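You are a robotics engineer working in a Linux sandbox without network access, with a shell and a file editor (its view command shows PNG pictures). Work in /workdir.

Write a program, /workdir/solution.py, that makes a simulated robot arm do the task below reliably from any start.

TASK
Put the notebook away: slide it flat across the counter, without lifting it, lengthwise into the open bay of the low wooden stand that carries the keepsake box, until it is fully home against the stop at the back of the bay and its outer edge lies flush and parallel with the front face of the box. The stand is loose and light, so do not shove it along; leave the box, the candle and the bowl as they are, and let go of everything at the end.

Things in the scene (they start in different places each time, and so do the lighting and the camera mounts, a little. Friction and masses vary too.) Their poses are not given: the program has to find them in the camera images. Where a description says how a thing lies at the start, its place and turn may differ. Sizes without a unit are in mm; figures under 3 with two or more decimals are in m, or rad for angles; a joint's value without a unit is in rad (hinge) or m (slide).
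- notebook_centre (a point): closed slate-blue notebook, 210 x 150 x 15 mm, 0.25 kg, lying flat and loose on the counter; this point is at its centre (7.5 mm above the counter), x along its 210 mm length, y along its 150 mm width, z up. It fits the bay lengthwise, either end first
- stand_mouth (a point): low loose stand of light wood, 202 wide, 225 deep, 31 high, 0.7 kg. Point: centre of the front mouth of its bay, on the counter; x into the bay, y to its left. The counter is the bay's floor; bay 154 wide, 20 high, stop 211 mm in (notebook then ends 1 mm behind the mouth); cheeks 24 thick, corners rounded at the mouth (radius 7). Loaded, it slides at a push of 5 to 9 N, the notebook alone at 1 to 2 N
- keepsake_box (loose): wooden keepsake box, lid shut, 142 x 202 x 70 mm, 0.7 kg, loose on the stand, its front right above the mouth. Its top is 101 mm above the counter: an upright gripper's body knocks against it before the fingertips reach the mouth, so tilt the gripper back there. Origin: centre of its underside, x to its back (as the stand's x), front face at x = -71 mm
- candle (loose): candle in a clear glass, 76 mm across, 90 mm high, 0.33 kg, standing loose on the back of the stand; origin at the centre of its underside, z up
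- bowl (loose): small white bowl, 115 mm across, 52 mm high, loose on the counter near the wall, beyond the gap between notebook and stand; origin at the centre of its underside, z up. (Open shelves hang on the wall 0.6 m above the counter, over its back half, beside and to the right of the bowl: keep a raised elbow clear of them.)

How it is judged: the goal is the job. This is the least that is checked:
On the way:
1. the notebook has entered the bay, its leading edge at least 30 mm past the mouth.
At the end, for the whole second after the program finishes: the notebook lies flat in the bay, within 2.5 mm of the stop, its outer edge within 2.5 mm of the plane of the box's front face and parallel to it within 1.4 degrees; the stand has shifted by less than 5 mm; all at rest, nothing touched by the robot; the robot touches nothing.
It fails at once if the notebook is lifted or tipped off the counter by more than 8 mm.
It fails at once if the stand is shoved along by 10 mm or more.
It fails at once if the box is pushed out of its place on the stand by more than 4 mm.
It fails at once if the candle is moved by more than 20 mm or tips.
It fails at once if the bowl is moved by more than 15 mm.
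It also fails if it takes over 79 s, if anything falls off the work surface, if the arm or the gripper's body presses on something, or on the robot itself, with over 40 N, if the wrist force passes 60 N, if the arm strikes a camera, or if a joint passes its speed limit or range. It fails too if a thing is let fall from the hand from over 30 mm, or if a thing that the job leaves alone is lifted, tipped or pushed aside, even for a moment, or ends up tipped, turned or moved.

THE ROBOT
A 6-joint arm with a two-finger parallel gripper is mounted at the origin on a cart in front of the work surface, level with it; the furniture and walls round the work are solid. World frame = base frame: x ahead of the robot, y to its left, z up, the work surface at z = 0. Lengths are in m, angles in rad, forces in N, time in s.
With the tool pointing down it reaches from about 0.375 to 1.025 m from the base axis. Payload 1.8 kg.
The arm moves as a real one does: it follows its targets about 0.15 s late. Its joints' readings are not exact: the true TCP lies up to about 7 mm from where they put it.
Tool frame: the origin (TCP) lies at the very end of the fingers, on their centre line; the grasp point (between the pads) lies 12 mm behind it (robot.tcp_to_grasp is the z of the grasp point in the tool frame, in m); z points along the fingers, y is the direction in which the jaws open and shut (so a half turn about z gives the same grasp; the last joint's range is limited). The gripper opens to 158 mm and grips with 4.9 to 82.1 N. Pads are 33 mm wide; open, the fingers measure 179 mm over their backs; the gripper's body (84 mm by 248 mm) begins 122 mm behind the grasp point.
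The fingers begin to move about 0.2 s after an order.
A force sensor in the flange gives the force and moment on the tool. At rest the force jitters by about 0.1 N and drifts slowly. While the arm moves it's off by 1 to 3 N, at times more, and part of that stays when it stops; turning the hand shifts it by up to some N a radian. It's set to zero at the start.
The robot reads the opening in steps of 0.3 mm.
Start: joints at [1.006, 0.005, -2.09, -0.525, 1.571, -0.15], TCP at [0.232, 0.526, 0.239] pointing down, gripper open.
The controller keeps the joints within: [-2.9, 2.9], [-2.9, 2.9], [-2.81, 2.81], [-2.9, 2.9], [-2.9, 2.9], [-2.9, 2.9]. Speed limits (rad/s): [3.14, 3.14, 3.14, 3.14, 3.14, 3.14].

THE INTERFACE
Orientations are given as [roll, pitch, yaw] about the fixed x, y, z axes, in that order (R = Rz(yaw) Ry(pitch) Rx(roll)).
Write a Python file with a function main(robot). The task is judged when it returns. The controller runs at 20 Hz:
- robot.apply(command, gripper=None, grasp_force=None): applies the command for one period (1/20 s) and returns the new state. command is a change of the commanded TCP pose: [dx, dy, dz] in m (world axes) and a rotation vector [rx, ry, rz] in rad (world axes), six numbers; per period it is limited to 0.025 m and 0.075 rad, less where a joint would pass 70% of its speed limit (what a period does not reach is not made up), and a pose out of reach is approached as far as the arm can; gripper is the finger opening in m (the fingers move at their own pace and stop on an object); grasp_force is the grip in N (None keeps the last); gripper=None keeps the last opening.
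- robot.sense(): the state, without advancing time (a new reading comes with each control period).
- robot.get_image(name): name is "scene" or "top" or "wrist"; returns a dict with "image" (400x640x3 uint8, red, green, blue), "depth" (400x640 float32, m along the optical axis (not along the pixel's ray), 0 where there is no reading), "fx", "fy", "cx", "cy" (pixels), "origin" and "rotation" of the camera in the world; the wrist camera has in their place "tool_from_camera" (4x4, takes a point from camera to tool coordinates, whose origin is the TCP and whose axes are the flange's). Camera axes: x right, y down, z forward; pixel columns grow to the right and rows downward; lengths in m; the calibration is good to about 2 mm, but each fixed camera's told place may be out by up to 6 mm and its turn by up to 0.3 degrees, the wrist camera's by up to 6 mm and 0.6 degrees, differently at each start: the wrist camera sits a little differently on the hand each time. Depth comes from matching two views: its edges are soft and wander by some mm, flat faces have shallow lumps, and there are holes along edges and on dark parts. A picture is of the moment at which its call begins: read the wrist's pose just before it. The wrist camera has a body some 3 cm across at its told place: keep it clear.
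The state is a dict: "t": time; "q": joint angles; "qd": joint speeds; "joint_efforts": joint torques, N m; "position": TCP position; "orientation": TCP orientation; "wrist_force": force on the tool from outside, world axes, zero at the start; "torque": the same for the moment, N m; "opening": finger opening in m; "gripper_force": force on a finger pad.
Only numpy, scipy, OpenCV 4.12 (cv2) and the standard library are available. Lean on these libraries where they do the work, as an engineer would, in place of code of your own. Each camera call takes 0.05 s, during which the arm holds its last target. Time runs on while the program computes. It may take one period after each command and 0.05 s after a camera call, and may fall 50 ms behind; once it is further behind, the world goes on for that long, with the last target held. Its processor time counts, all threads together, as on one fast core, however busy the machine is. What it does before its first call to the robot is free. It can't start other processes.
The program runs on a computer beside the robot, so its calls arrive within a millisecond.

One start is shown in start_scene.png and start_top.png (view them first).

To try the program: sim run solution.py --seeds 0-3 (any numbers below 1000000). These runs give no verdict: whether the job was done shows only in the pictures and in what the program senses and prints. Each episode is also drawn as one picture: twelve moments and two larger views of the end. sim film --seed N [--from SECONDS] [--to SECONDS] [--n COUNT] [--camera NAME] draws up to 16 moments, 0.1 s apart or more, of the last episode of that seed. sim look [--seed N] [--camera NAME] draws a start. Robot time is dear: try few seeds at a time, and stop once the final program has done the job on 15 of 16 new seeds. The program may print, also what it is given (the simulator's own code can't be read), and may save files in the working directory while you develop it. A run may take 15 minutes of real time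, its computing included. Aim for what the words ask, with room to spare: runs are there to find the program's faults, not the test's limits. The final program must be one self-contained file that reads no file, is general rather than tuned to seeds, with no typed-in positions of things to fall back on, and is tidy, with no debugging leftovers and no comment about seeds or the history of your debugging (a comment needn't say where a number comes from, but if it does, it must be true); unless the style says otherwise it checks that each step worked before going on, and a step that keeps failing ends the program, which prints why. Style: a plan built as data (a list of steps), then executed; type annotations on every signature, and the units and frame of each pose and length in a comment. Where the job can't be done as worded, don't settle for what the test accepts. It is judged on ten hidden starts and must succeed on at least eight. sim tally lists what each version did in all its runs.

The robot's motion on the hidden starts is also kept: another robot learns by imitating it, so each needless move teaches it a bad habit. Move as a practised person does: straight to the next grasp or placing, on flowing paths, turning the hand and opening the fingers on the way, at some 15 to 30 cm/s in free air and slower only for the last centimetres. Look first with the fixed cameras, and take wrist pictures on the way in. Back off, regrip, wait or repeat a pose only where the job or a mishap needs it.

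View /workdir/start_scene.png

View /workdir/start_top.png

```bash
cd /workdir; ls -la; sim --help; sim run --help; sim look --help; sim film --help; nproc; python3 -c "import matplotlib; print(1)"
```

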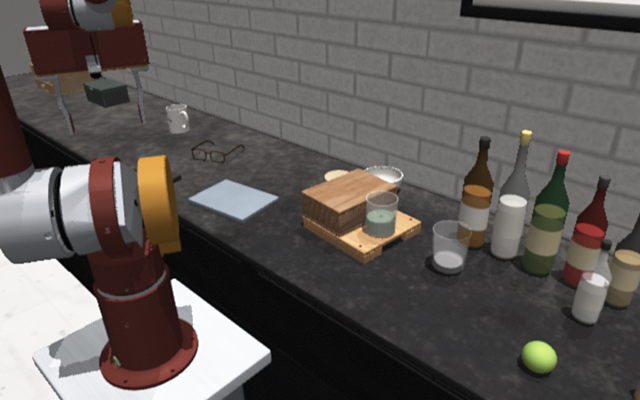

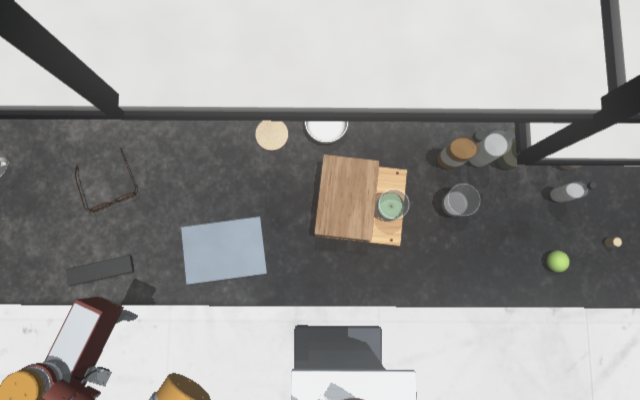

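```text
total 584
drwxr-xr-x  3 agent agent   4096 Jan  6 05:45 .
drwxr-xr-x 23 root  root    4096 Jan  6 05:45 ..
drwxr-xr-x  2 agent agent   4096 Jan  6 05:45 pics
-rw-r--r--  1 agent agent 345139 Jan  1  1970 start_scene.png
-rw-r--r--  1 agent agent 235621 Jan  1  1970 start_top.png
usage: sim [-h] {run,look,film,tally} ...

positional arguments:
  {run,look,film,tally}

options:
  -h, --help            show this help message and exit
usage: sim run [-h] [--seeds SEEDS] [--film] program

positional arguments:
  program

options:
  -h, --help     show this help message and exit
  --seeds SEEDS
  --film
usage: sim look [-h] [--seed SEED] [--camera CAMERA]

options:
  -h, --help       show this help message and exit
  --seed SEED
  --camera CAMERA
usage: sim film [-h] [--seed SEED] [--from START] [--to STOP] [--n N]
                [--camera CAMERA]

options:
  -h, --help       show this help message and exit
  --seed SEED
  --from START
  --to STOP
  --n N
  --camera CAMERA
4
Traceback (most recent call last):
  File "<string>", line 1, in <module>
    import matplotlib; print(1)
    ^^^^^^^^^^^^^^^^^
ModuleNotFoundError: No module named 'matplotlib'
```

```bash
cd /workdir; mkdir -p data; cat > grab.py <<'E'
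import numpy as np, pickle, os, time
def main(robot):
    d={n:robot.get_image(n) for n in ("scene","top","wrist")}
    d['state']=robot.sense()
    k=len(os.listdir('/workdir/data'))
    import hashlib
    h=hashlib.md5(d['top']['image'].tobytes()).hexdigest()[:6]
    pickle.dump(d,open(f'/workdir/data/s_{h}.pkl','wb'))
    print(h, [a for a in dir(robot) if not a.startswith('_')], robot.tcp_to_grasp)
    print(d['state'])
    for n in ("scene","top","wrist"):
        print(n,{k:v for k,v in d[n].items() if k not in('image','depth')})
E
sim run grab.py --seeds 0-5; ls data pics; sim tally
```

```text
seed 0: ran (1.45 s)
  peaks (forces smoothed over 0.04 s; joint_speed as a share of its limit): {'wrist_N': 0.13, 'joint_speed': 0.0}
  printed:
    dfb404 ['MotionError', 'apply', 'get_image', 'sense', 'tcp_to_grasp'] -0.0115
    {'t': 0.15, 'q': array([ 1.00552239,  0.00549441, -2.09038799, -0.5183145 ,  1.57083401,
           -0.15048845]), 'qd': array([-1.33900116e-03, -1.34385192e-03, -1.66354641e-03, -4.03766766e-05,
           -2.32822490e-03,  2.51586468e-05]), 'joint_efforts': array([ 3.54912580e-02, -3.82189969e+01,  3.10994751e+01, -5.50844898e+00,
           -9.26007723e-03, -1.35633649e-02]), 'position': array([0.23056919, 0.52449414, 0.23713156]), 'orientation': array([-3.14054018,  0.00668939,  1.15601424]), 'wrist_force': array([ 0.02052759,  0.13211984, -0.06490029]), 'torque': array([ 0.00444156, -0.00165871, -0.00179423]), 'gripper_force': 0.0, 'opening': 0.15776}
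    scene {'fx': 483.5930102667869, 'fy': 483.5930102667869, 'cx': 323.4863359604973, 'cy': 199.8239244204182, 'origin': array([-0.24111084, -0.67022047,  0.62328939]), 'rotation': array([-2.03945652,  0.0294792 , -0.83519823])}
    top {'fx': 508.8981285540681, 'fy': 508.8981285540681, 'cx': 314.50715190791476, 'cy': 186.12490371718292, 'origin': array([0.42569584, 0.13394496, 1.35360265]), 'rotation': array([-3.00033691e+00, -2.04779200e-03, -1.56816261e+00])}
    wrist {'fx': 343.0372830184426, 'fy': 343.0372830184426, 'cx': 322.8282904849151, 'cy': 196.64795533478883, 'tool_from_camera': array([[-1.06923105e-04, -9.78832662e-01, -2.04662181e-01,
             6.89718393e-02],
           [ 9.99998935e-01, -4.02501140e-04,  1.40259559e-03,
            -8.25028426e-03],
           [-1.45528313e-03, -2.04661813e-01,  9.78831663e-01,
            -2.27860146e-01],
           [ 0.00000000e+00,  0.00000000e+00,  0.00000000e+00,
             1.00000000e+00]])}
seed 1: ran (1.45 s)
  peaks (forces smoothed over 0.04 s; joint_speed as a share of its limit): {'wrist_N': 0.13, 'joint_speed': 0.0}
  printed:
    36fa50 ['MotionError', 'apply', 'get_image', 'sense', 'tcp_to_grasp'] -0.0115
    {'t': 0.15, 'q': array([ 1.00552574,  0.00549579, -2.09039648, -0.51831287,  1.57082351,
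           -0.15050185]), 'qd': array([-0.00283428, -0.00162898, -0.00036745, -0.00198817, -0.00422971,
            0.0015942 ]), 'joint_efforts': array([-2.11564888e-02, -3.82483393e+01,  3.11315754e+01, -5.50682062e+00,
            2.15678884e-03,  2.53420671e-02]), 'position': array([0.23056747, 0.52448897, 0.23712567]), 'orientation': array([-3.14054875,  0.00670232,  1.15603099]), 'wrist_force': array([0.04578754, 0.08994117, 0.08056946]), 'torque': array([-0.00128954,  0.00282095, -0.00198382]), 'gripper_force': 0.0, 'opening': 0.15776}
    scene {'fx': 483.5930102667869, 'fy': 483.5930102667869, 'cx': 323.4863359604973, 'cy': 199.8239244204182, 'origin': array([-0.22493974, -0.65183563,  0.62595854]), 'rotation': array([-2.03719096,  0.00347377, -0.82774606])}
    top {'fx': 508.8981285540681, 'fy': 508.8981285540681, 'cx': 314.50715190791476, 'cy': 186.12490371718292, 'origin': array([0.42547207, 0.12325437, 1.34911889]), 'rotation': array([-3.02483051, -0.00439018, -1.58998997])}
    wrist {'fx': 343.0372830184426, 'fy': 343.0372830184426, 'cx': 322.8282904849151, 'cy': 196.64795533478883, 'tool_from_camera': array([[-1.06923105e-04, -9.78832662e-01, -2.04662181e-01,
             6.89718151e-02],
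           [ 9.99998935e-01, -4.02501140e-04,  1.40259559e-03,
            -8.25029755e-03],
           [-1.45528313e-03, -2.04661813e-01,  9.78831663e-01,
            -2.27860696e-01],
           [ 0.00000000e+00,  0.00000000e+00,  0.00000000e+00,
             1.00000000e+00]])}
seed 2: ran (1.45 s)
  peaks (forces smoothed over 0.04 s; joint_speed as a share of its limit): {'wrist_N': 0.13, 'joint_speed': 0.0}
  printed:
    89621d ['MotionError', 'apply', 'get_image', 'sense', 'tcp_to_grasp'] -0.0115
    {'t': 0.15, 'q': array([ 1.00552988,  0.00550513, -2.0903942 , -0.51831958,  1.57083388,
           -0.15049617]), 'qd': array([-0.00308878, -0.00093925,  0.00109825, -0.0004695 , -0.00151972,
            0.00014958]), 'joint_efforts': array([-1.69387308e-02, -3.82693728e+01,  3.11114998e+01, -5.52814672e+00,
           -1.26595568e-02, -2.82847384e-02]), 'position': array([0.23056403, 0.52449383, 0.23712299]), 'orientation': array([-3.14053848,  0.00670112,  1.15602945]), 'wrist_force': array([-0.22316716, -0.04776619, -0.05146684]), 'torque': array([ 0.00319813,  0.00313366, -0.0058444 ]), 'gripper_force': 0.0, 'opening': 0.15776}
    scene {'fx': 483.5930102667869, 'fy': 483.5930102667869, 'cx': 323.4863359604973, 'cy': 199.8239244204182, 'origin': array([-0.2457758 , -0.67052044,  0.63188156]), 'rotation': array([-2.04429989, -0.00300381, -0.82407727])}
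    top {'fx': 508.8981285540681, 'fy': 508.8981285540681, 'cx': 314.50715190791476, 'cy': 186.12490371718292, 'origin': array([0.41174399, 0.1157298 , 1.37798787]), 'rotation': array([-3.00437798,  0.00685436, -1.60000354])}
    wrist {'fx': 343.0372830184426, 'fy': 343.0372830184426, 'cx': 322.8282904849151, 'cy': 196.64795533478883, 'tool_from_camera': array([[-1.06923105e-04, -9.78832662e-01, -2.04662181e-01,
             6.89704021e-02],
           [ 9.99998935e-01, -4.02501140e-04,  1.40259559e-03,
            -8.24441402e-03],
           [-1.45528313e-03, -2.04661813e-01,  9.78831663e-01,
            -2.27864067e-01],
           [ 0.00000000e+00,  0.00000000e+00,  0.00000000e+00,
             1.00000000e+00]])}
seed 3: ran (1.45 s)
  peaks (forces smoothed over 0.04 s; joint_speed as a share of its limit): {'wrist_N': 0.13, 'joint_speed': 0.0}
  printed:
    121518 ['MotionError', 'apply', 'get_image', 'sense', 'tcp_to_grasp'] -0.0115
    {'t': 0.15, 'q': array([ 1.00552729,  0.0055049 , -2.09039222, -0.51831823,  1.57083955,
           -0.15050875]), 'qd': array([-0.00299468,  0.00040528,  0.00069527, -0.00029825, -0.00088303,
           -0.00059182]), 'joint_efforts': array([-1.74450259e-02, -3.82559153e+01,  3.11167970e+01, -5.53922871e+00,
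           -3.75375566e-04,  9.12393610e-03]), 'position': array([0.23056426, 0.52449469, 0.23712397]), 'orientation': array([-3.14053292,  0.00669941,  1.15603944]), 'wrist_force': array([-0.11713567, -0.1315052 , -0.13554331]), 'torque': array([-0.00271814, -0.00370943,  0.00262895]), 'gripper_force': 0.0, 'opening': 0.15776}
    scene {'fx': 483.5930102667869, 'fy': 483.5930102667869, 'cx': 323.4863359604973, 'cy': 199.8239244204182, 'origin': array([-0.23622281, -0.65884431,  0.63614556]), 'rotation': array([-2.03849182, -0.0243502 , -0.79826697])}
    top {'fx': 508.8981285540681, 'fy': 508.8981285540681, 'cx': 314.50715190791476, 'cy': 186.12490371718292, 'origin': array([0.4269943 , 0.11530368, 1.37290477]), 'rotation': array([-3.01757026,  0.00421952, -1.58322213])}
    wrist {'fx': 343.0372830184426, 'fy': 343.0372830184426, 'cx': 322.8282904849151, 'cy': 196.64795533478883, 'tool_from_camera': array([[-1.06923105e-04, -9.78832662e-01, -2.04662181e-01,
             6.89713954e-02],
           [ 9.99998935e-01, -4.02501140e-04,  1.40259559e-03,
            -8.24821517e-03],
           [-1.45528313e-03, -2.04661813e-01,  9.78831663e-01,
            -2.27860093e-01],
           [ 0.00000000e+00,  0.00000000e+00,  0.00000000e+00,
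             1.00000000e+00]])}
seed 4: ran (1.45 s)
  peaks (forces smoothed over 0.04 s; joint_speed as a share of its limit): {'wrist_N': 0.13, 'joint_speed': 0.0}
  printed:
    578ed6 ['MotionError', 'apply', 'get_image', 'sense', 'tcp_to_grasp'] -0.0115
    {'t': 0.15, 'q': array([ 1.00553519,  0.00549501, -2.09039374, -0.51831676,  1.57083741,
           -0.15050095]), 'qd': array([ 6.83459498e-05, -3.14227777e-04,  2.30897756e-03, -1.34765246e-03,
           -1.90805419e-03,  1.09074421e-03]), 'joint_efforts': array([ 1.17447520e-02, -3.82418105e+01,  3.11349077e+01, -5.50073386e+00,
            1.33033977e-04,  1.00980912e-02]), 'position': array([0.23056036, 0.52449568, 0.23712843]), 'orientation': array([-3.14053613,  0.0066929 ,  1.15603953]), 'wrist_force': array([ 0.36854455, -0.21660459,  0.33657345]), 'torque': array([ 0.00085082, -0.00493851,  0.0041431 ]), 'gripper_force': 0.0, 'opening': 0.15776}
    scene {'fx': 483.5930102667869, 'fy': 483.5930102667869, 'cx': 323.4863359604973, 'cy': 199.8239244204182, 'origin': array([-0.22973466, -0.64803466,  0.64761348]), 'rotation': array([-2.06380699, -0.00394862, -0.82927524])}
    top {'fx': 508.8981285540681, 'fy': 508.8981285540681, 'cx': 314.50715190791476, 'cy': 186.12490371718292, 'origin': array([0.42766214, 0.12146109, 1.34571663]), 'rotation': array([-2.99824239, -0.0042926 , -1.60350368])}
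    wrist {'fx': 343.0372830184426, 'fy': 343.0372830184426, 'cx': 322.8282904849151, 'cy': 196.64795533478883, 'tool_from_camera': array([[-1.06923105e-04, -9.78832662e-01, -2.04662181e-01,
             6.89722938e-02],
           [ 9.99998935e-01, -4.02501140e-04,  1.40259559e-03,
            -8.25243031e-03],
           [-1.45528313e-03, -2.04661813e-01,  9.78831663e-01,
            -2.27860440e-01],
           [ 0.00000000e+00,  0.00000000e+00,  0.00000000e+00,
             1.00000000e+00]])}
seed 5: ran (1.45 s)
  peaks (forces smoothed over 0.04 s; joint_speed as a share of its limit): {'wrist_N': 0.13, 'joint_speed': 0.0}
  printed:
    46a4a1 ['MotionError', 'apply', 'get_image', 'sense', 'tcp_to_grasp'] -0.0115
    {'t': 0.15, 'q': array([ 1.00553051,  0.00549184, -2.09039658, -0.51832129,  1.57084078,
           -0.15051253]), 'qd': array([-1.20187077e-03, -1.08563276e-03, -1.29616901e-04,  1.38352021e-03,
           -6.50091132e-04, -4.84964407e-05]), 'joint_efforts': array([-1.20626925e-03, -3.82560727e+01,  3.11207299e+01, -5.52670815e+00,
           -1.64765630e-02,  3.30572038e-03]), 'position': array([0.23056201, 0.52449526, 0.23712951]), 'orientation': array([-3.14053344,  0.00668759,  1.15604643]), 'wrist_force': array([-0.1989934 , -0.40738567,  0.17622267]), 'torque': array([-1.25994186e-02, -6.18896595e-05,  4.15365994e-03]), 'gripper_force': 0.0, 'opening': 0.15776}
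    scene {'fx': 483.5930102667869, 'fy': 483.5930102667869, 'cx': 323.4863359604973, 'cy': 199.8239244204182, 'origin': array([-0.23420809, -0.64256069,  0.62455637]), 'rotation': array([-2.02098098,  0.01227512, -0.84151442])}
    top {'fx': 508.8981285540681, 'fy': 508.8981285540681, 'cx': 314.50715190791476, 'cy': 186.12490371718292, 'origin': array([0.40208127, 0.12164562, 1.37572484]), 'rotation': array([-2.99268826e+00, -1.21421834e-03, -1.59052849e+00])}
    wrist {'fx': 343.0372830184426, 'fy': 343.0372830184426, 'cx': 322.8282904849151, 'cy': 196.64795533478883, 'tool_from_camera': array([[-1.06923105e-04, -9.78832662e-01, -2.04662181e-01,
             6.89703752e-02],
           [ 9.99998935e-01, -4.02501140e-04,  1.40259559e-03,
            -8.24416236e-03],
           [-1.45528313e-03, -2.04661813e-01,  9.78831663e-01,
            -2.27863495e-01],
           [ 0.00000000e+00,  0.00000000e+00,  0.00000000e+00,
             1.00000000e+00]])}
6 run
data:
s_121518.pkl
s_36fa50.pkl
s_46a4a1.pkl
s_578ed6.pkl
s_89621d.pkl
s_dfb404.pkl

pics:
version 1, grab.py: 6 runs, on seeds 0-5; peak wrist force 0 N, highest fall 0 mm, largest shift of a thing to be left alone 0 mm
The program as it stands hasn't run.
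```

```bash
cd /workdir; cat > view.py <<'E'
import pickle,glob,numpy as np,cv2
from scipy.spatial.transform import Rotation as Rot
def cloud(im,T=None):
    d=im['depth'];v,u=np.mgrid[:400,:640]
    P=np.stack([(u-im['cx'])/im['fx']*d,(v-im['cy'])/im['fy']*d,d],-1)
    return P@Rot.from_euler('xyz',im['rotation']).as_matrix().T+im['origin']
fs=['dfb404','36fa50','89621d','121518','578ed6','46a4a1']
D=[pickle.load(open(f'data/s_{f}.pkl','rb')) for f in fs]
if __name__=='__main__':
    for n in('top','scene'):
        cv2.imwrite(f'{n}.png',np.vstack([np.hstack([D[i+j][n]['image'][...,::-1] for j in range(2)]) for i in (0,2,4)]))
    d=D[0]
    P=cloud(d['top']);z=np.clip((P[...,2]+.01)/.13,0,1);z[d['top']['depth']==0]=0
    a=cv2.applyColorMap((z*255).astype('u1'),cv2.COLORMAP_TURBO)
    s=np.s_[80:330,130:460]
    A=np.hstack([d['top']['image'][...,::-1][s],a[s]])
    P=cloud(d['scene']);z=np.clip((P[...,2]+.01)/.13,0,1);z[d['scene']['depth']==0]=0
    a=cv2.applyColorMap((z*255).astype('u1'),cv2.COLORMAP_TURBO)
    B=np.hstack([d['scene']['image'][...,::-1][s],a[s]])
    cv2.imwrite('z.png',cv2.resize(np.vstack([A,B]),None,fx=2.3,fy=2.3,interpolation=cv2.INTER_NEAREST))
    cv2.imwrite('w.png',d['wrist']['image'][...,::-1])
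E
python3 view.py
```

View /workdir/top.png

View /workdir/z.png

View /workdir/w.png

View /workdir/scene.png

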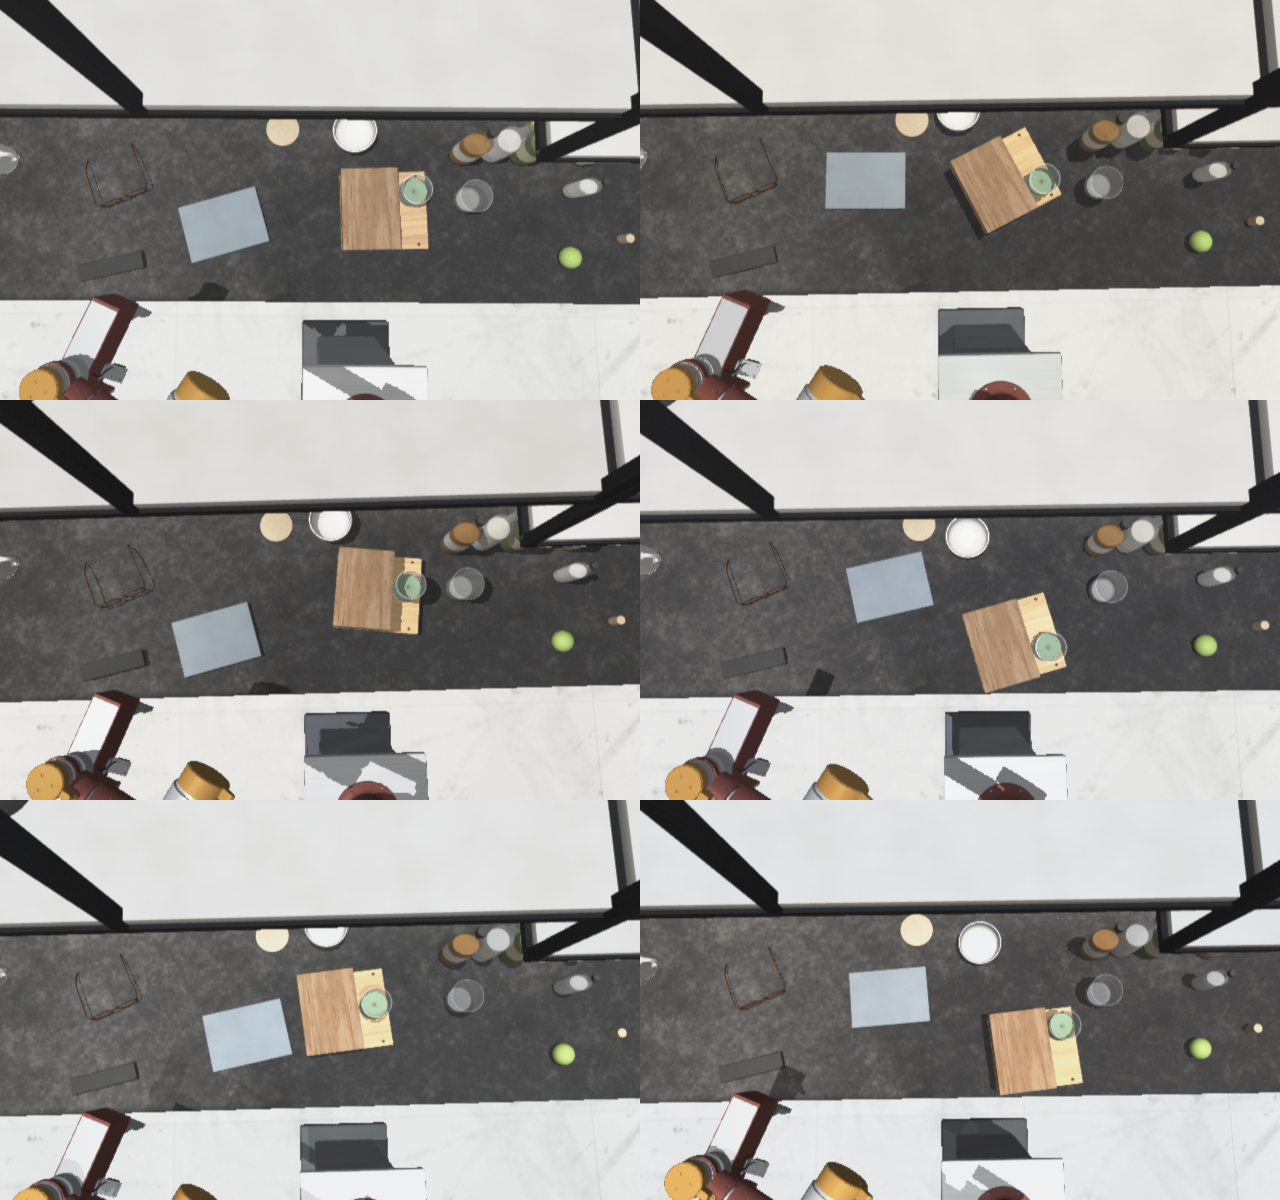

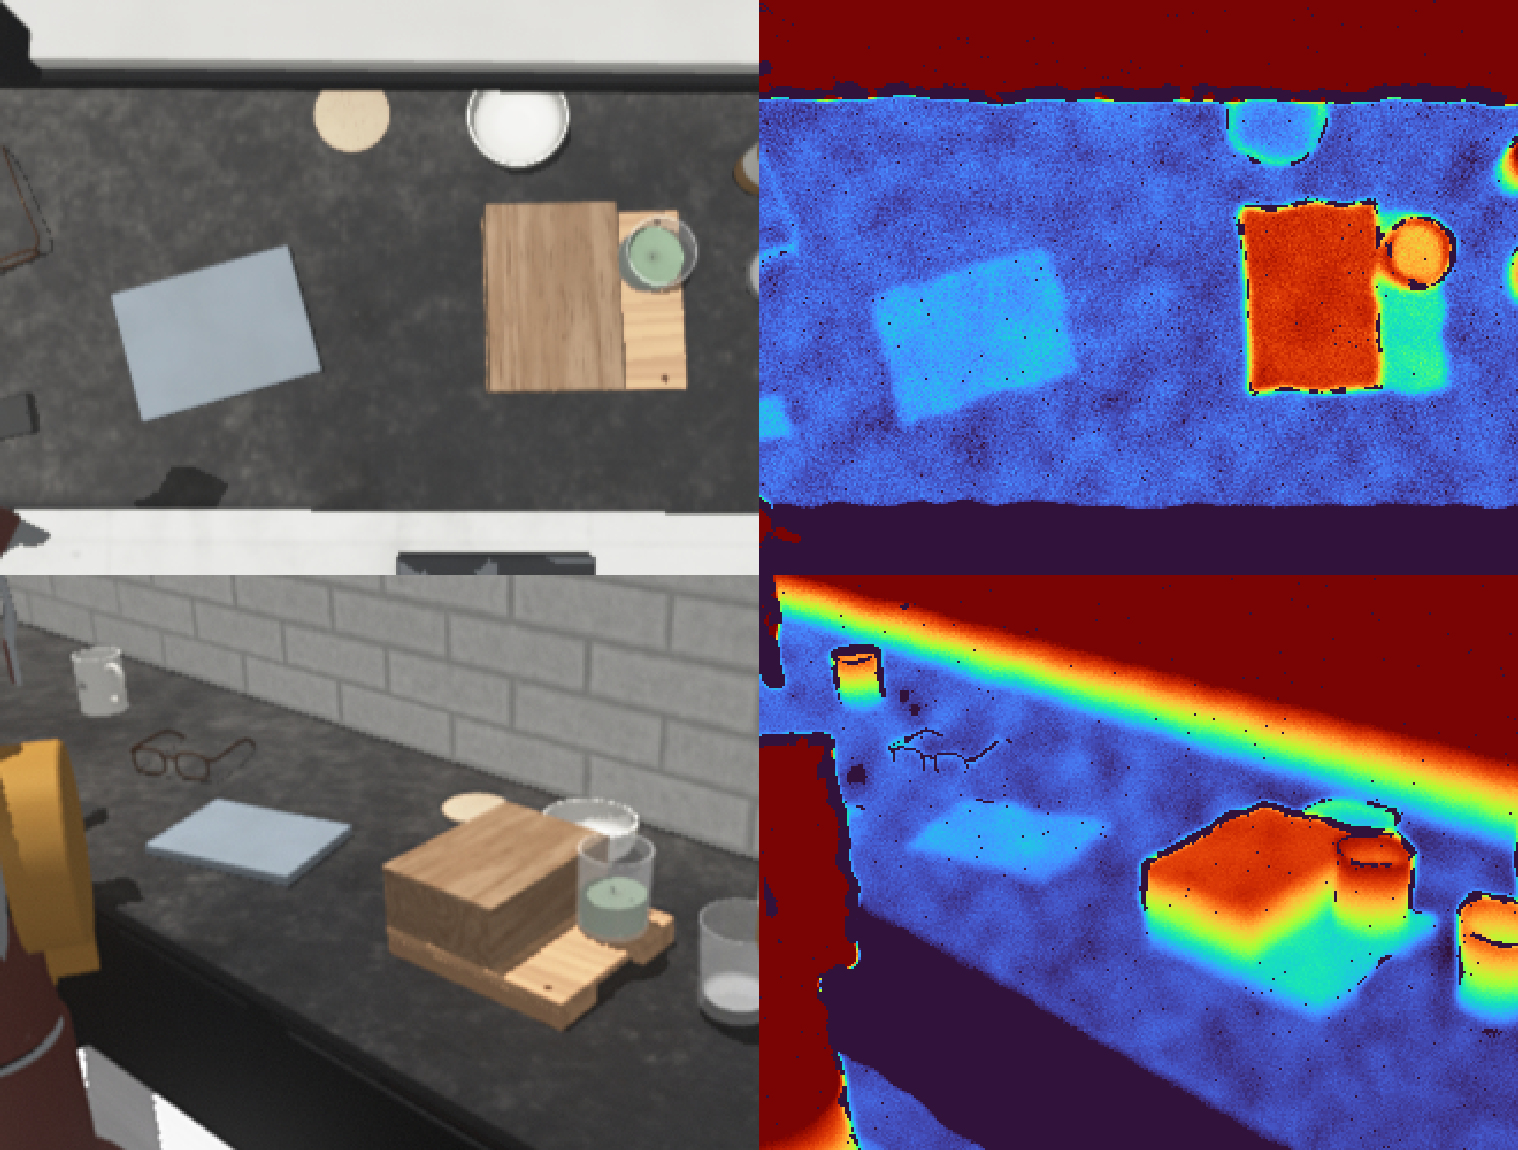

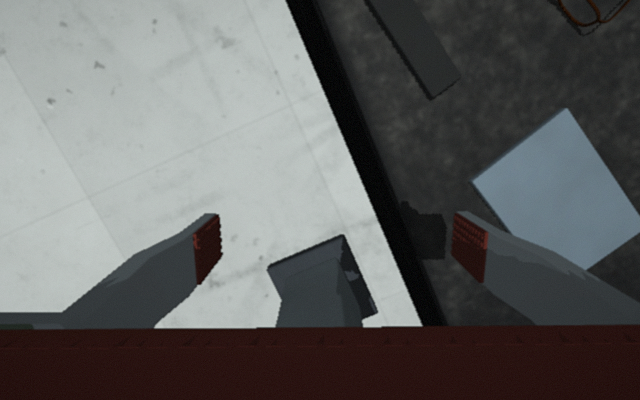

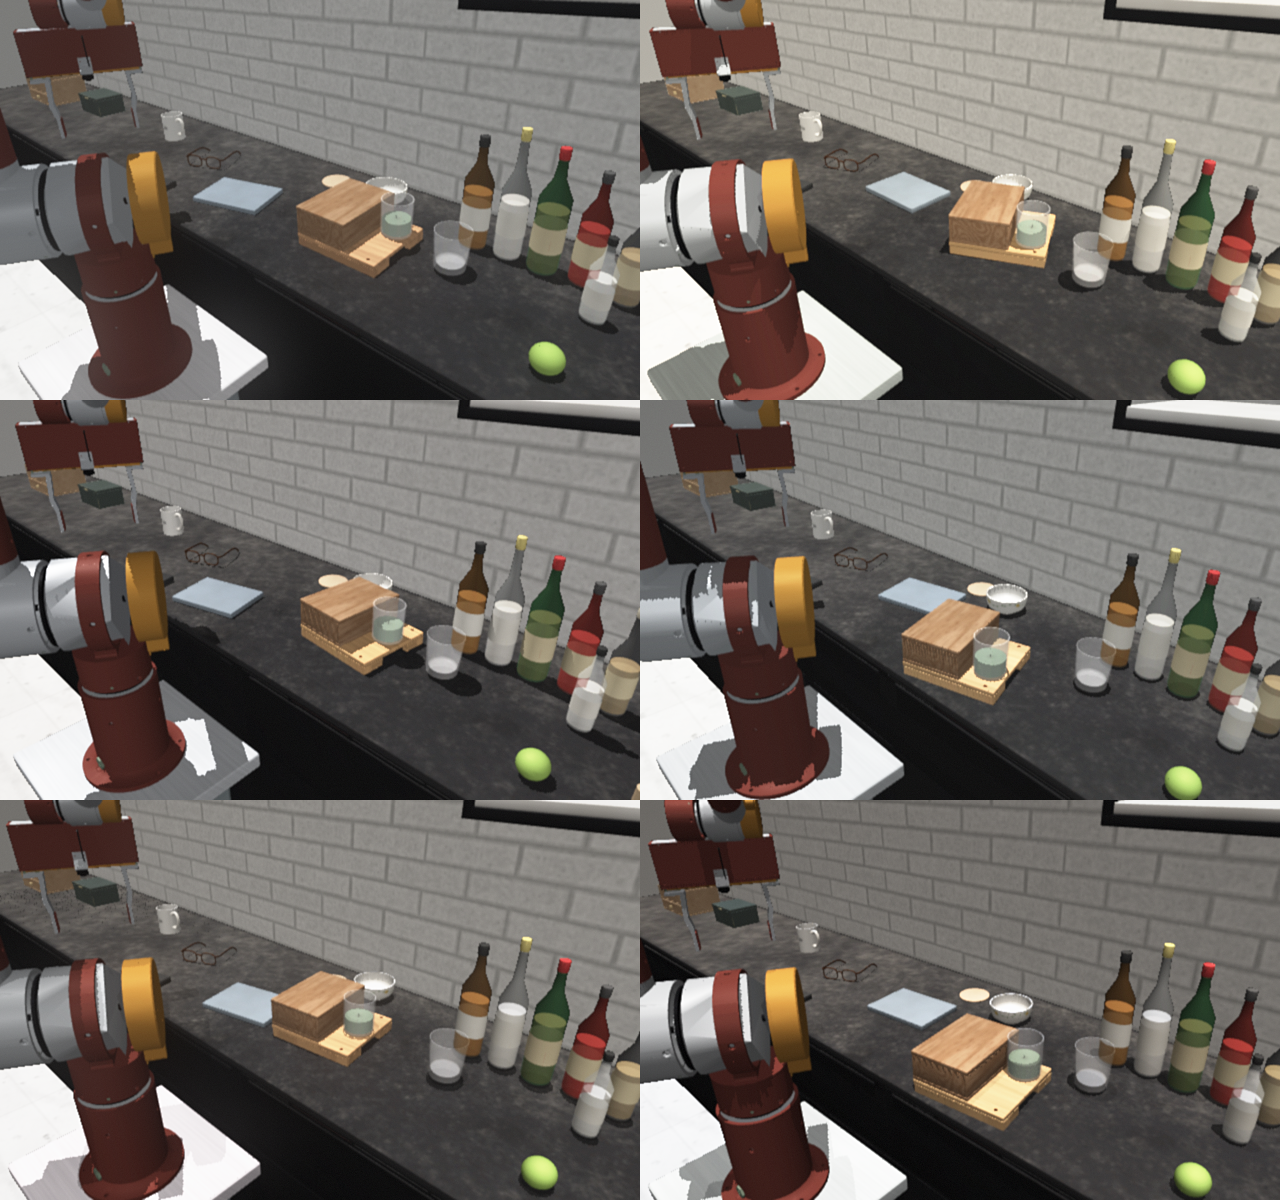

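```bash
cd /workdir; cat > coarse.py <<'E'
import numpy as np,cv2
from scipy.spatial.transform import Rotation as Rot
def cloud(im,R,o):
    d=im['depth'];v,u=np.mgrid[:400,:640]
    return np.stack([(u-im['cx'])/im['fx']*d,(v-im['cy'])/im['fy']*d,d],-1)@R.T+o
def rect(im,R,o,mask,z,size):
    mask=cv2.morphologyEx(mask.astype('u1'),cv2.MORPH_OPEN,np.ones((5,5),'u1'))
    best=None
    for c in cv2.findContours(mask,cv2.RETR_EXTERNAL,cv2.CHAIN_APPROX_NONE)[0]:
        c=c[:,0].astype(float)
        r=np.c_[(c[:,0]-im['cx'])/im['fx'],(c[:,1]-im['cy'])/im['fy'],np.ones(len(c))]@R.T
        p=o[:2]+r[:,:2]*((z-o[2])/r[:,2:])
        (x,y),(w,h),a=cv2.minAreaRect(p.astype('f4'));a=np.radians(a)
        if (w>h)!=(size[0]>size[1]): w,h,a=h,w,a+np.pi/2
        e=abs(w-size[0])+abs(h-size[1])
        if best is None or e<best[0]: best=(e,x,y,a,w,h)
    return best
def find(im):
    R=Rot.from_euler('xyz',im['rotation']).as_matrix();o=im['origin']
    z=cloud(im,R,o)[...,2]; c=im['image'].astype(float);r,g,b=c[...,0],c[...,1],c[...,2]
    n=rect(im,R,o,(b>1.08*r)&(b>80)&(abs(z-.015)<.03),.015,(.21,.15))
    x=rect(im,R,o,(r>1.2*b)&(abs(z-.101)<.025),.101,(.142,.202))
    f=lambda a:(a%np.pi)-np.pi
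    return np.array([n[1],n[2],f(n[3])]),np.array([x[1],x[2],f(x[3])]),n[4:],x[4:]
E
python3 -c "
from view import *;from coarse import find
np.set_printoptions(precision=3,suppress=True)
for d in D: print(*[np.array(a) for a in find(d['top'])])
im=D[0]['wrist'];print(im['depth'][200:340:8,180:500:16])
cv2.imwrite('w.png',cv2.resize(im['image'][180:340,130:550,::-1],None,fx=4,fy=4,interpolation=cv2.INTER_CUBIC))
"
cat coarse.py > ex1.py; cat >> ex1.py <<'E'
import pickle
def main(robot):
    log=[];pics=[]
    n,b,_,_=find(robot.get_image('top'))
    s=robot.sense();cur=[s['position'].copy(),np.array([s['orientation'][2],0.])]
    Rc=[Rot.from_euler('xyz',s['orientation'])]
    def ori(yaw,tilt): return Rot.from_euler('z',yaw)*Rot.from_euler('y',-tilt)*Rot.from_euler('x',np.pi)
    def snap(tag,cams=('wrist',)):
        for c in cams:
            s=robot.sense();pics.append((tag,c,s,robot.get_image(c)))
    def go(p,yaw,tilt,T,g=None,wait=8,guard=False):
        p0,a0=cur[0].copy(),cur[1].copy();N=int(T*20);f0=robot.sense()['wrist_force']
        for i in range(1,N+1+wait):
            u=min(1,i/N)
            if not guard:u=u*u*(3-2*u)
            pp=p0+(np.array(p)-p0)*u;a=a0+(np.array([yaw,tilt])-a0)*u;R=ori(*a)
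            s=robot.apply(np.r_[pp-cur[0],(R*Rc[0].inv()).as_rotvec()],g);cur[:]=pp,a;Rc[0]=R
            log.append((s,pp,R.as_quat()))
            if guard and s['wrist_force'][2]-f0[2]>4: print('touch',tilt,s['position'],s['orientation'],pp,s['wrist_force']-f0);return
    t=np.radians(15)
    go([n[0],n[1],.12],n[2],t,3.0);snap('n120')
    go([n[0],n[1],.035],n[2],t,.8);snap('n35',('wrist','scene'))
    d=np.array([np.cos(b[2]),np.sin(b[2])]);m=b[:2]-.071*d
    go([*(m-.2*d),.08],b[2],t,1.2);snap('m200')
    go([*(m-.125*d),.04],b[2],t,.8);snap('m125',('wrist','scene'))
    p=m-.05*d
    go([*p,.03],b[2],t,1.,g=.08);snap('m50',('wrist','scene'))
    p=m-.09*d
    for tl,g in((0,.08),(15,.04),(30,0.)):
        go([*p,.018],b[2],np.radians(tl),.8,g=g);snap(f't{tl}',('wrist','scene'))
        go([*p,-.01],b[2],np.radians(tl),3,guard=True)
        go([*p,.02],b[2],np.radians(tl),.3,wait=0)
    pickle.dump((log,pics),open('/workdir/data/ex1.pkl','wb'))
E
sim run ex1.py --seeds 0; ls pics
```

View /workdir/w.png

```text
[ 0.515  0.371 -1.289] [ 0.549 -0.007 -1.525] [0.211 0.152] [0.143 0.197]
[ 0.602  0.401 -0.019] [ 0.576  0.018 -1.111] [0.029 0.027] [0.143 0.198]
[ 0.466  0.387 -1.323] [ 0.578 -0.006 -1.679] [0.211 0.151] [0.142 0.205]
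[ 0.598  0.295 -1.353] [ 0.437  0.007 -1.3  ] [0.211 0.152] [0.143 0.201]
[ 0.498  0.29  -1.38 ] [ 0.544  0.075 -1.468] [0.21  0.151] [0.141 0.201]
[ 0.581  0.294 -1.5  ] [ 0.427 -0.049 -1.466] [0.208 0.15 ] [0.144 0.197]
[[1.397 1.397 1.398 1.396 1.393 1.398 1.403 1.395 1.398 1.403 1.395 1.395
  1.074 0.62  0.479 0.479 0.479 0.478 0.479 0.467]
 [1.396 1.396 1.405 1.397 1.405 1.4   1.406 1.407 1.398 1.412 1.408 1.403
  0.    0.675 0.481 0.483 0.483 0.482 0.48  0.481]
 [1.404 0.    0.225 1.401 1.409 1.412 1.413 1.411 1.415 1.411 1.417 1.407
  1.404 0.765 0.494 0.    0.    0.    0.219 0.482]
 [1.415 0.203 0.217 1.412 1.422 1.412 1.415 1.421 1.41  1.42  1.424 1.421
  1.424 0.869 0.507 0.486 0.487 0.    0.211 0.2  ]
 [0.    0.193 0.215 1.417 1.422 1.426 1.427 1.426 1.425 1.433 1.427 1.423
  1.424 0.977 0.59  0.489 0.488 0.    0.    0.191]
 [0.176 0.189 0.217 1.43  1.426 1.433 1.432 1.429 1.429 0.    1.332 1.428
  1.438 1.231 0.635 0.491 0.49  0.259 0.208 0.19 ]
 [0.174 0.19  0.215 1.436 1.444 1.444 1.437 1.432 1.389 1.336 1.339 1.436
  1.45  0.    0.702 0.495 0.    0.249 0.209 0.192]
 [0.174 0.191 0.216 1.447 1.442 1.446 1.45  1.37  1.342 1.345 1.332 1.442
  1.446 1.451 0.756 0.507 0.497 0.255 0.211 0.192]
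 [0.176 0.193 0.228 1.444 1.447 1.46  1.353 1.351 1.352 1.312 1.32  0.
  1.456 1.452 0.902 0.526 0.499 0.5   0.209 0.193]
 [0.176 0.193 0.    1.457 1.46  1.46  1.353 1.354 1.308 1.239 1.23  1.361
  1.466 1.464 1.04  0.585 0.5   0.502 0.    0.194]
 [0.175 0.195 1.464 1.466 1.463 1.469 1.364 1.29  1.236 1.171 1.165 1.366
  1.478 1.481 0.    0.666 0.504 0.503 0.504 0.194]
 [0.176 0.    1.478 1.466 1.468 1.484 0.    1.221 1.174 1.119 1.086 0.
  1.477 1.477 0.    0.747 0.506 0.507 0.508 0.   ]
 [0.175 1.48  1.482 1.485 1.48  1.474 1.482 1.159 1.11  1.068 1.027 0.
  1.47  1.487 1.488 0.816 0.    0.51  0.509 0.511]
 [0.    1.491 1.485 1.49  1.489 1.486 1.494 1.104 1.062 1.019 0.985 1.323
  1.387 1.493 1.496 0.922 0.551 0.514 0.513 0.514]
 [1.497 1.494 1.5   1.493 1.493 1.501 1.485 1.058 1.012 0.972 0.939 1.219
  1.396 1.503 1.495 1.099 0.606 0.515 0.516 0.515]
 [1.507 1.506 1.498 1.512 1.503 1.506 0.    1.008 0.972 0.937 0.897 1.109
  1.5   1.508 1.501 0.    0.694 0.516 0.517 0.517]
 [0.    0.    0.    0.113 0.092 0.096 0.    0.087 0.    0.087 0.097 0.
  0.088 0.083 0.085 0.091 0.084 0.083 0.083 0.084]
 [0.079 0.08  0.081 0.08  0.079 0.079 0.08  0.079 0.079 0.079 0.079 0.081
  0.08  0.079 0.08  0.079 0.078 0.079 0.079 0.079]]
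seed 0: ran (21.85 s)
  peaks (forces smoothed over 0.04 s; joint_speed as a share of its limit): {'wrist_N': 20.87, 'joint_speed': 0.33}
  printed:
    touch 0.0 [ 0.55009795  0.1590447  -0.00266663] [ 3.14124655 -0.00650703 -1.5672995 ] [ 0.5489547   0.15715487 -0.0058    ] [-4.87257619 -0.8920327   9.00288818]
    touch 0.2617993877991494 [0.55027209 0.15892727 0.00096325] [ 3.14128322 -0.26906536 -1.56736186] [ 0.5489547   0.15715487 -0.00206667] [-2.65443345  0.68073405  4.78468492]
    touch 0.5235987755982988 [0.55101278 0.15959246 0.00481455] [-3.14035547 -0.53074679 -1.56751042] [0.5489547  0.15715487 0.0012    ] [-3.012852    0.84369606  5.28014555]
seed 0 drawn, picture: /workdir/pics/film_7_0.png
1 run
film_7_0.png
```

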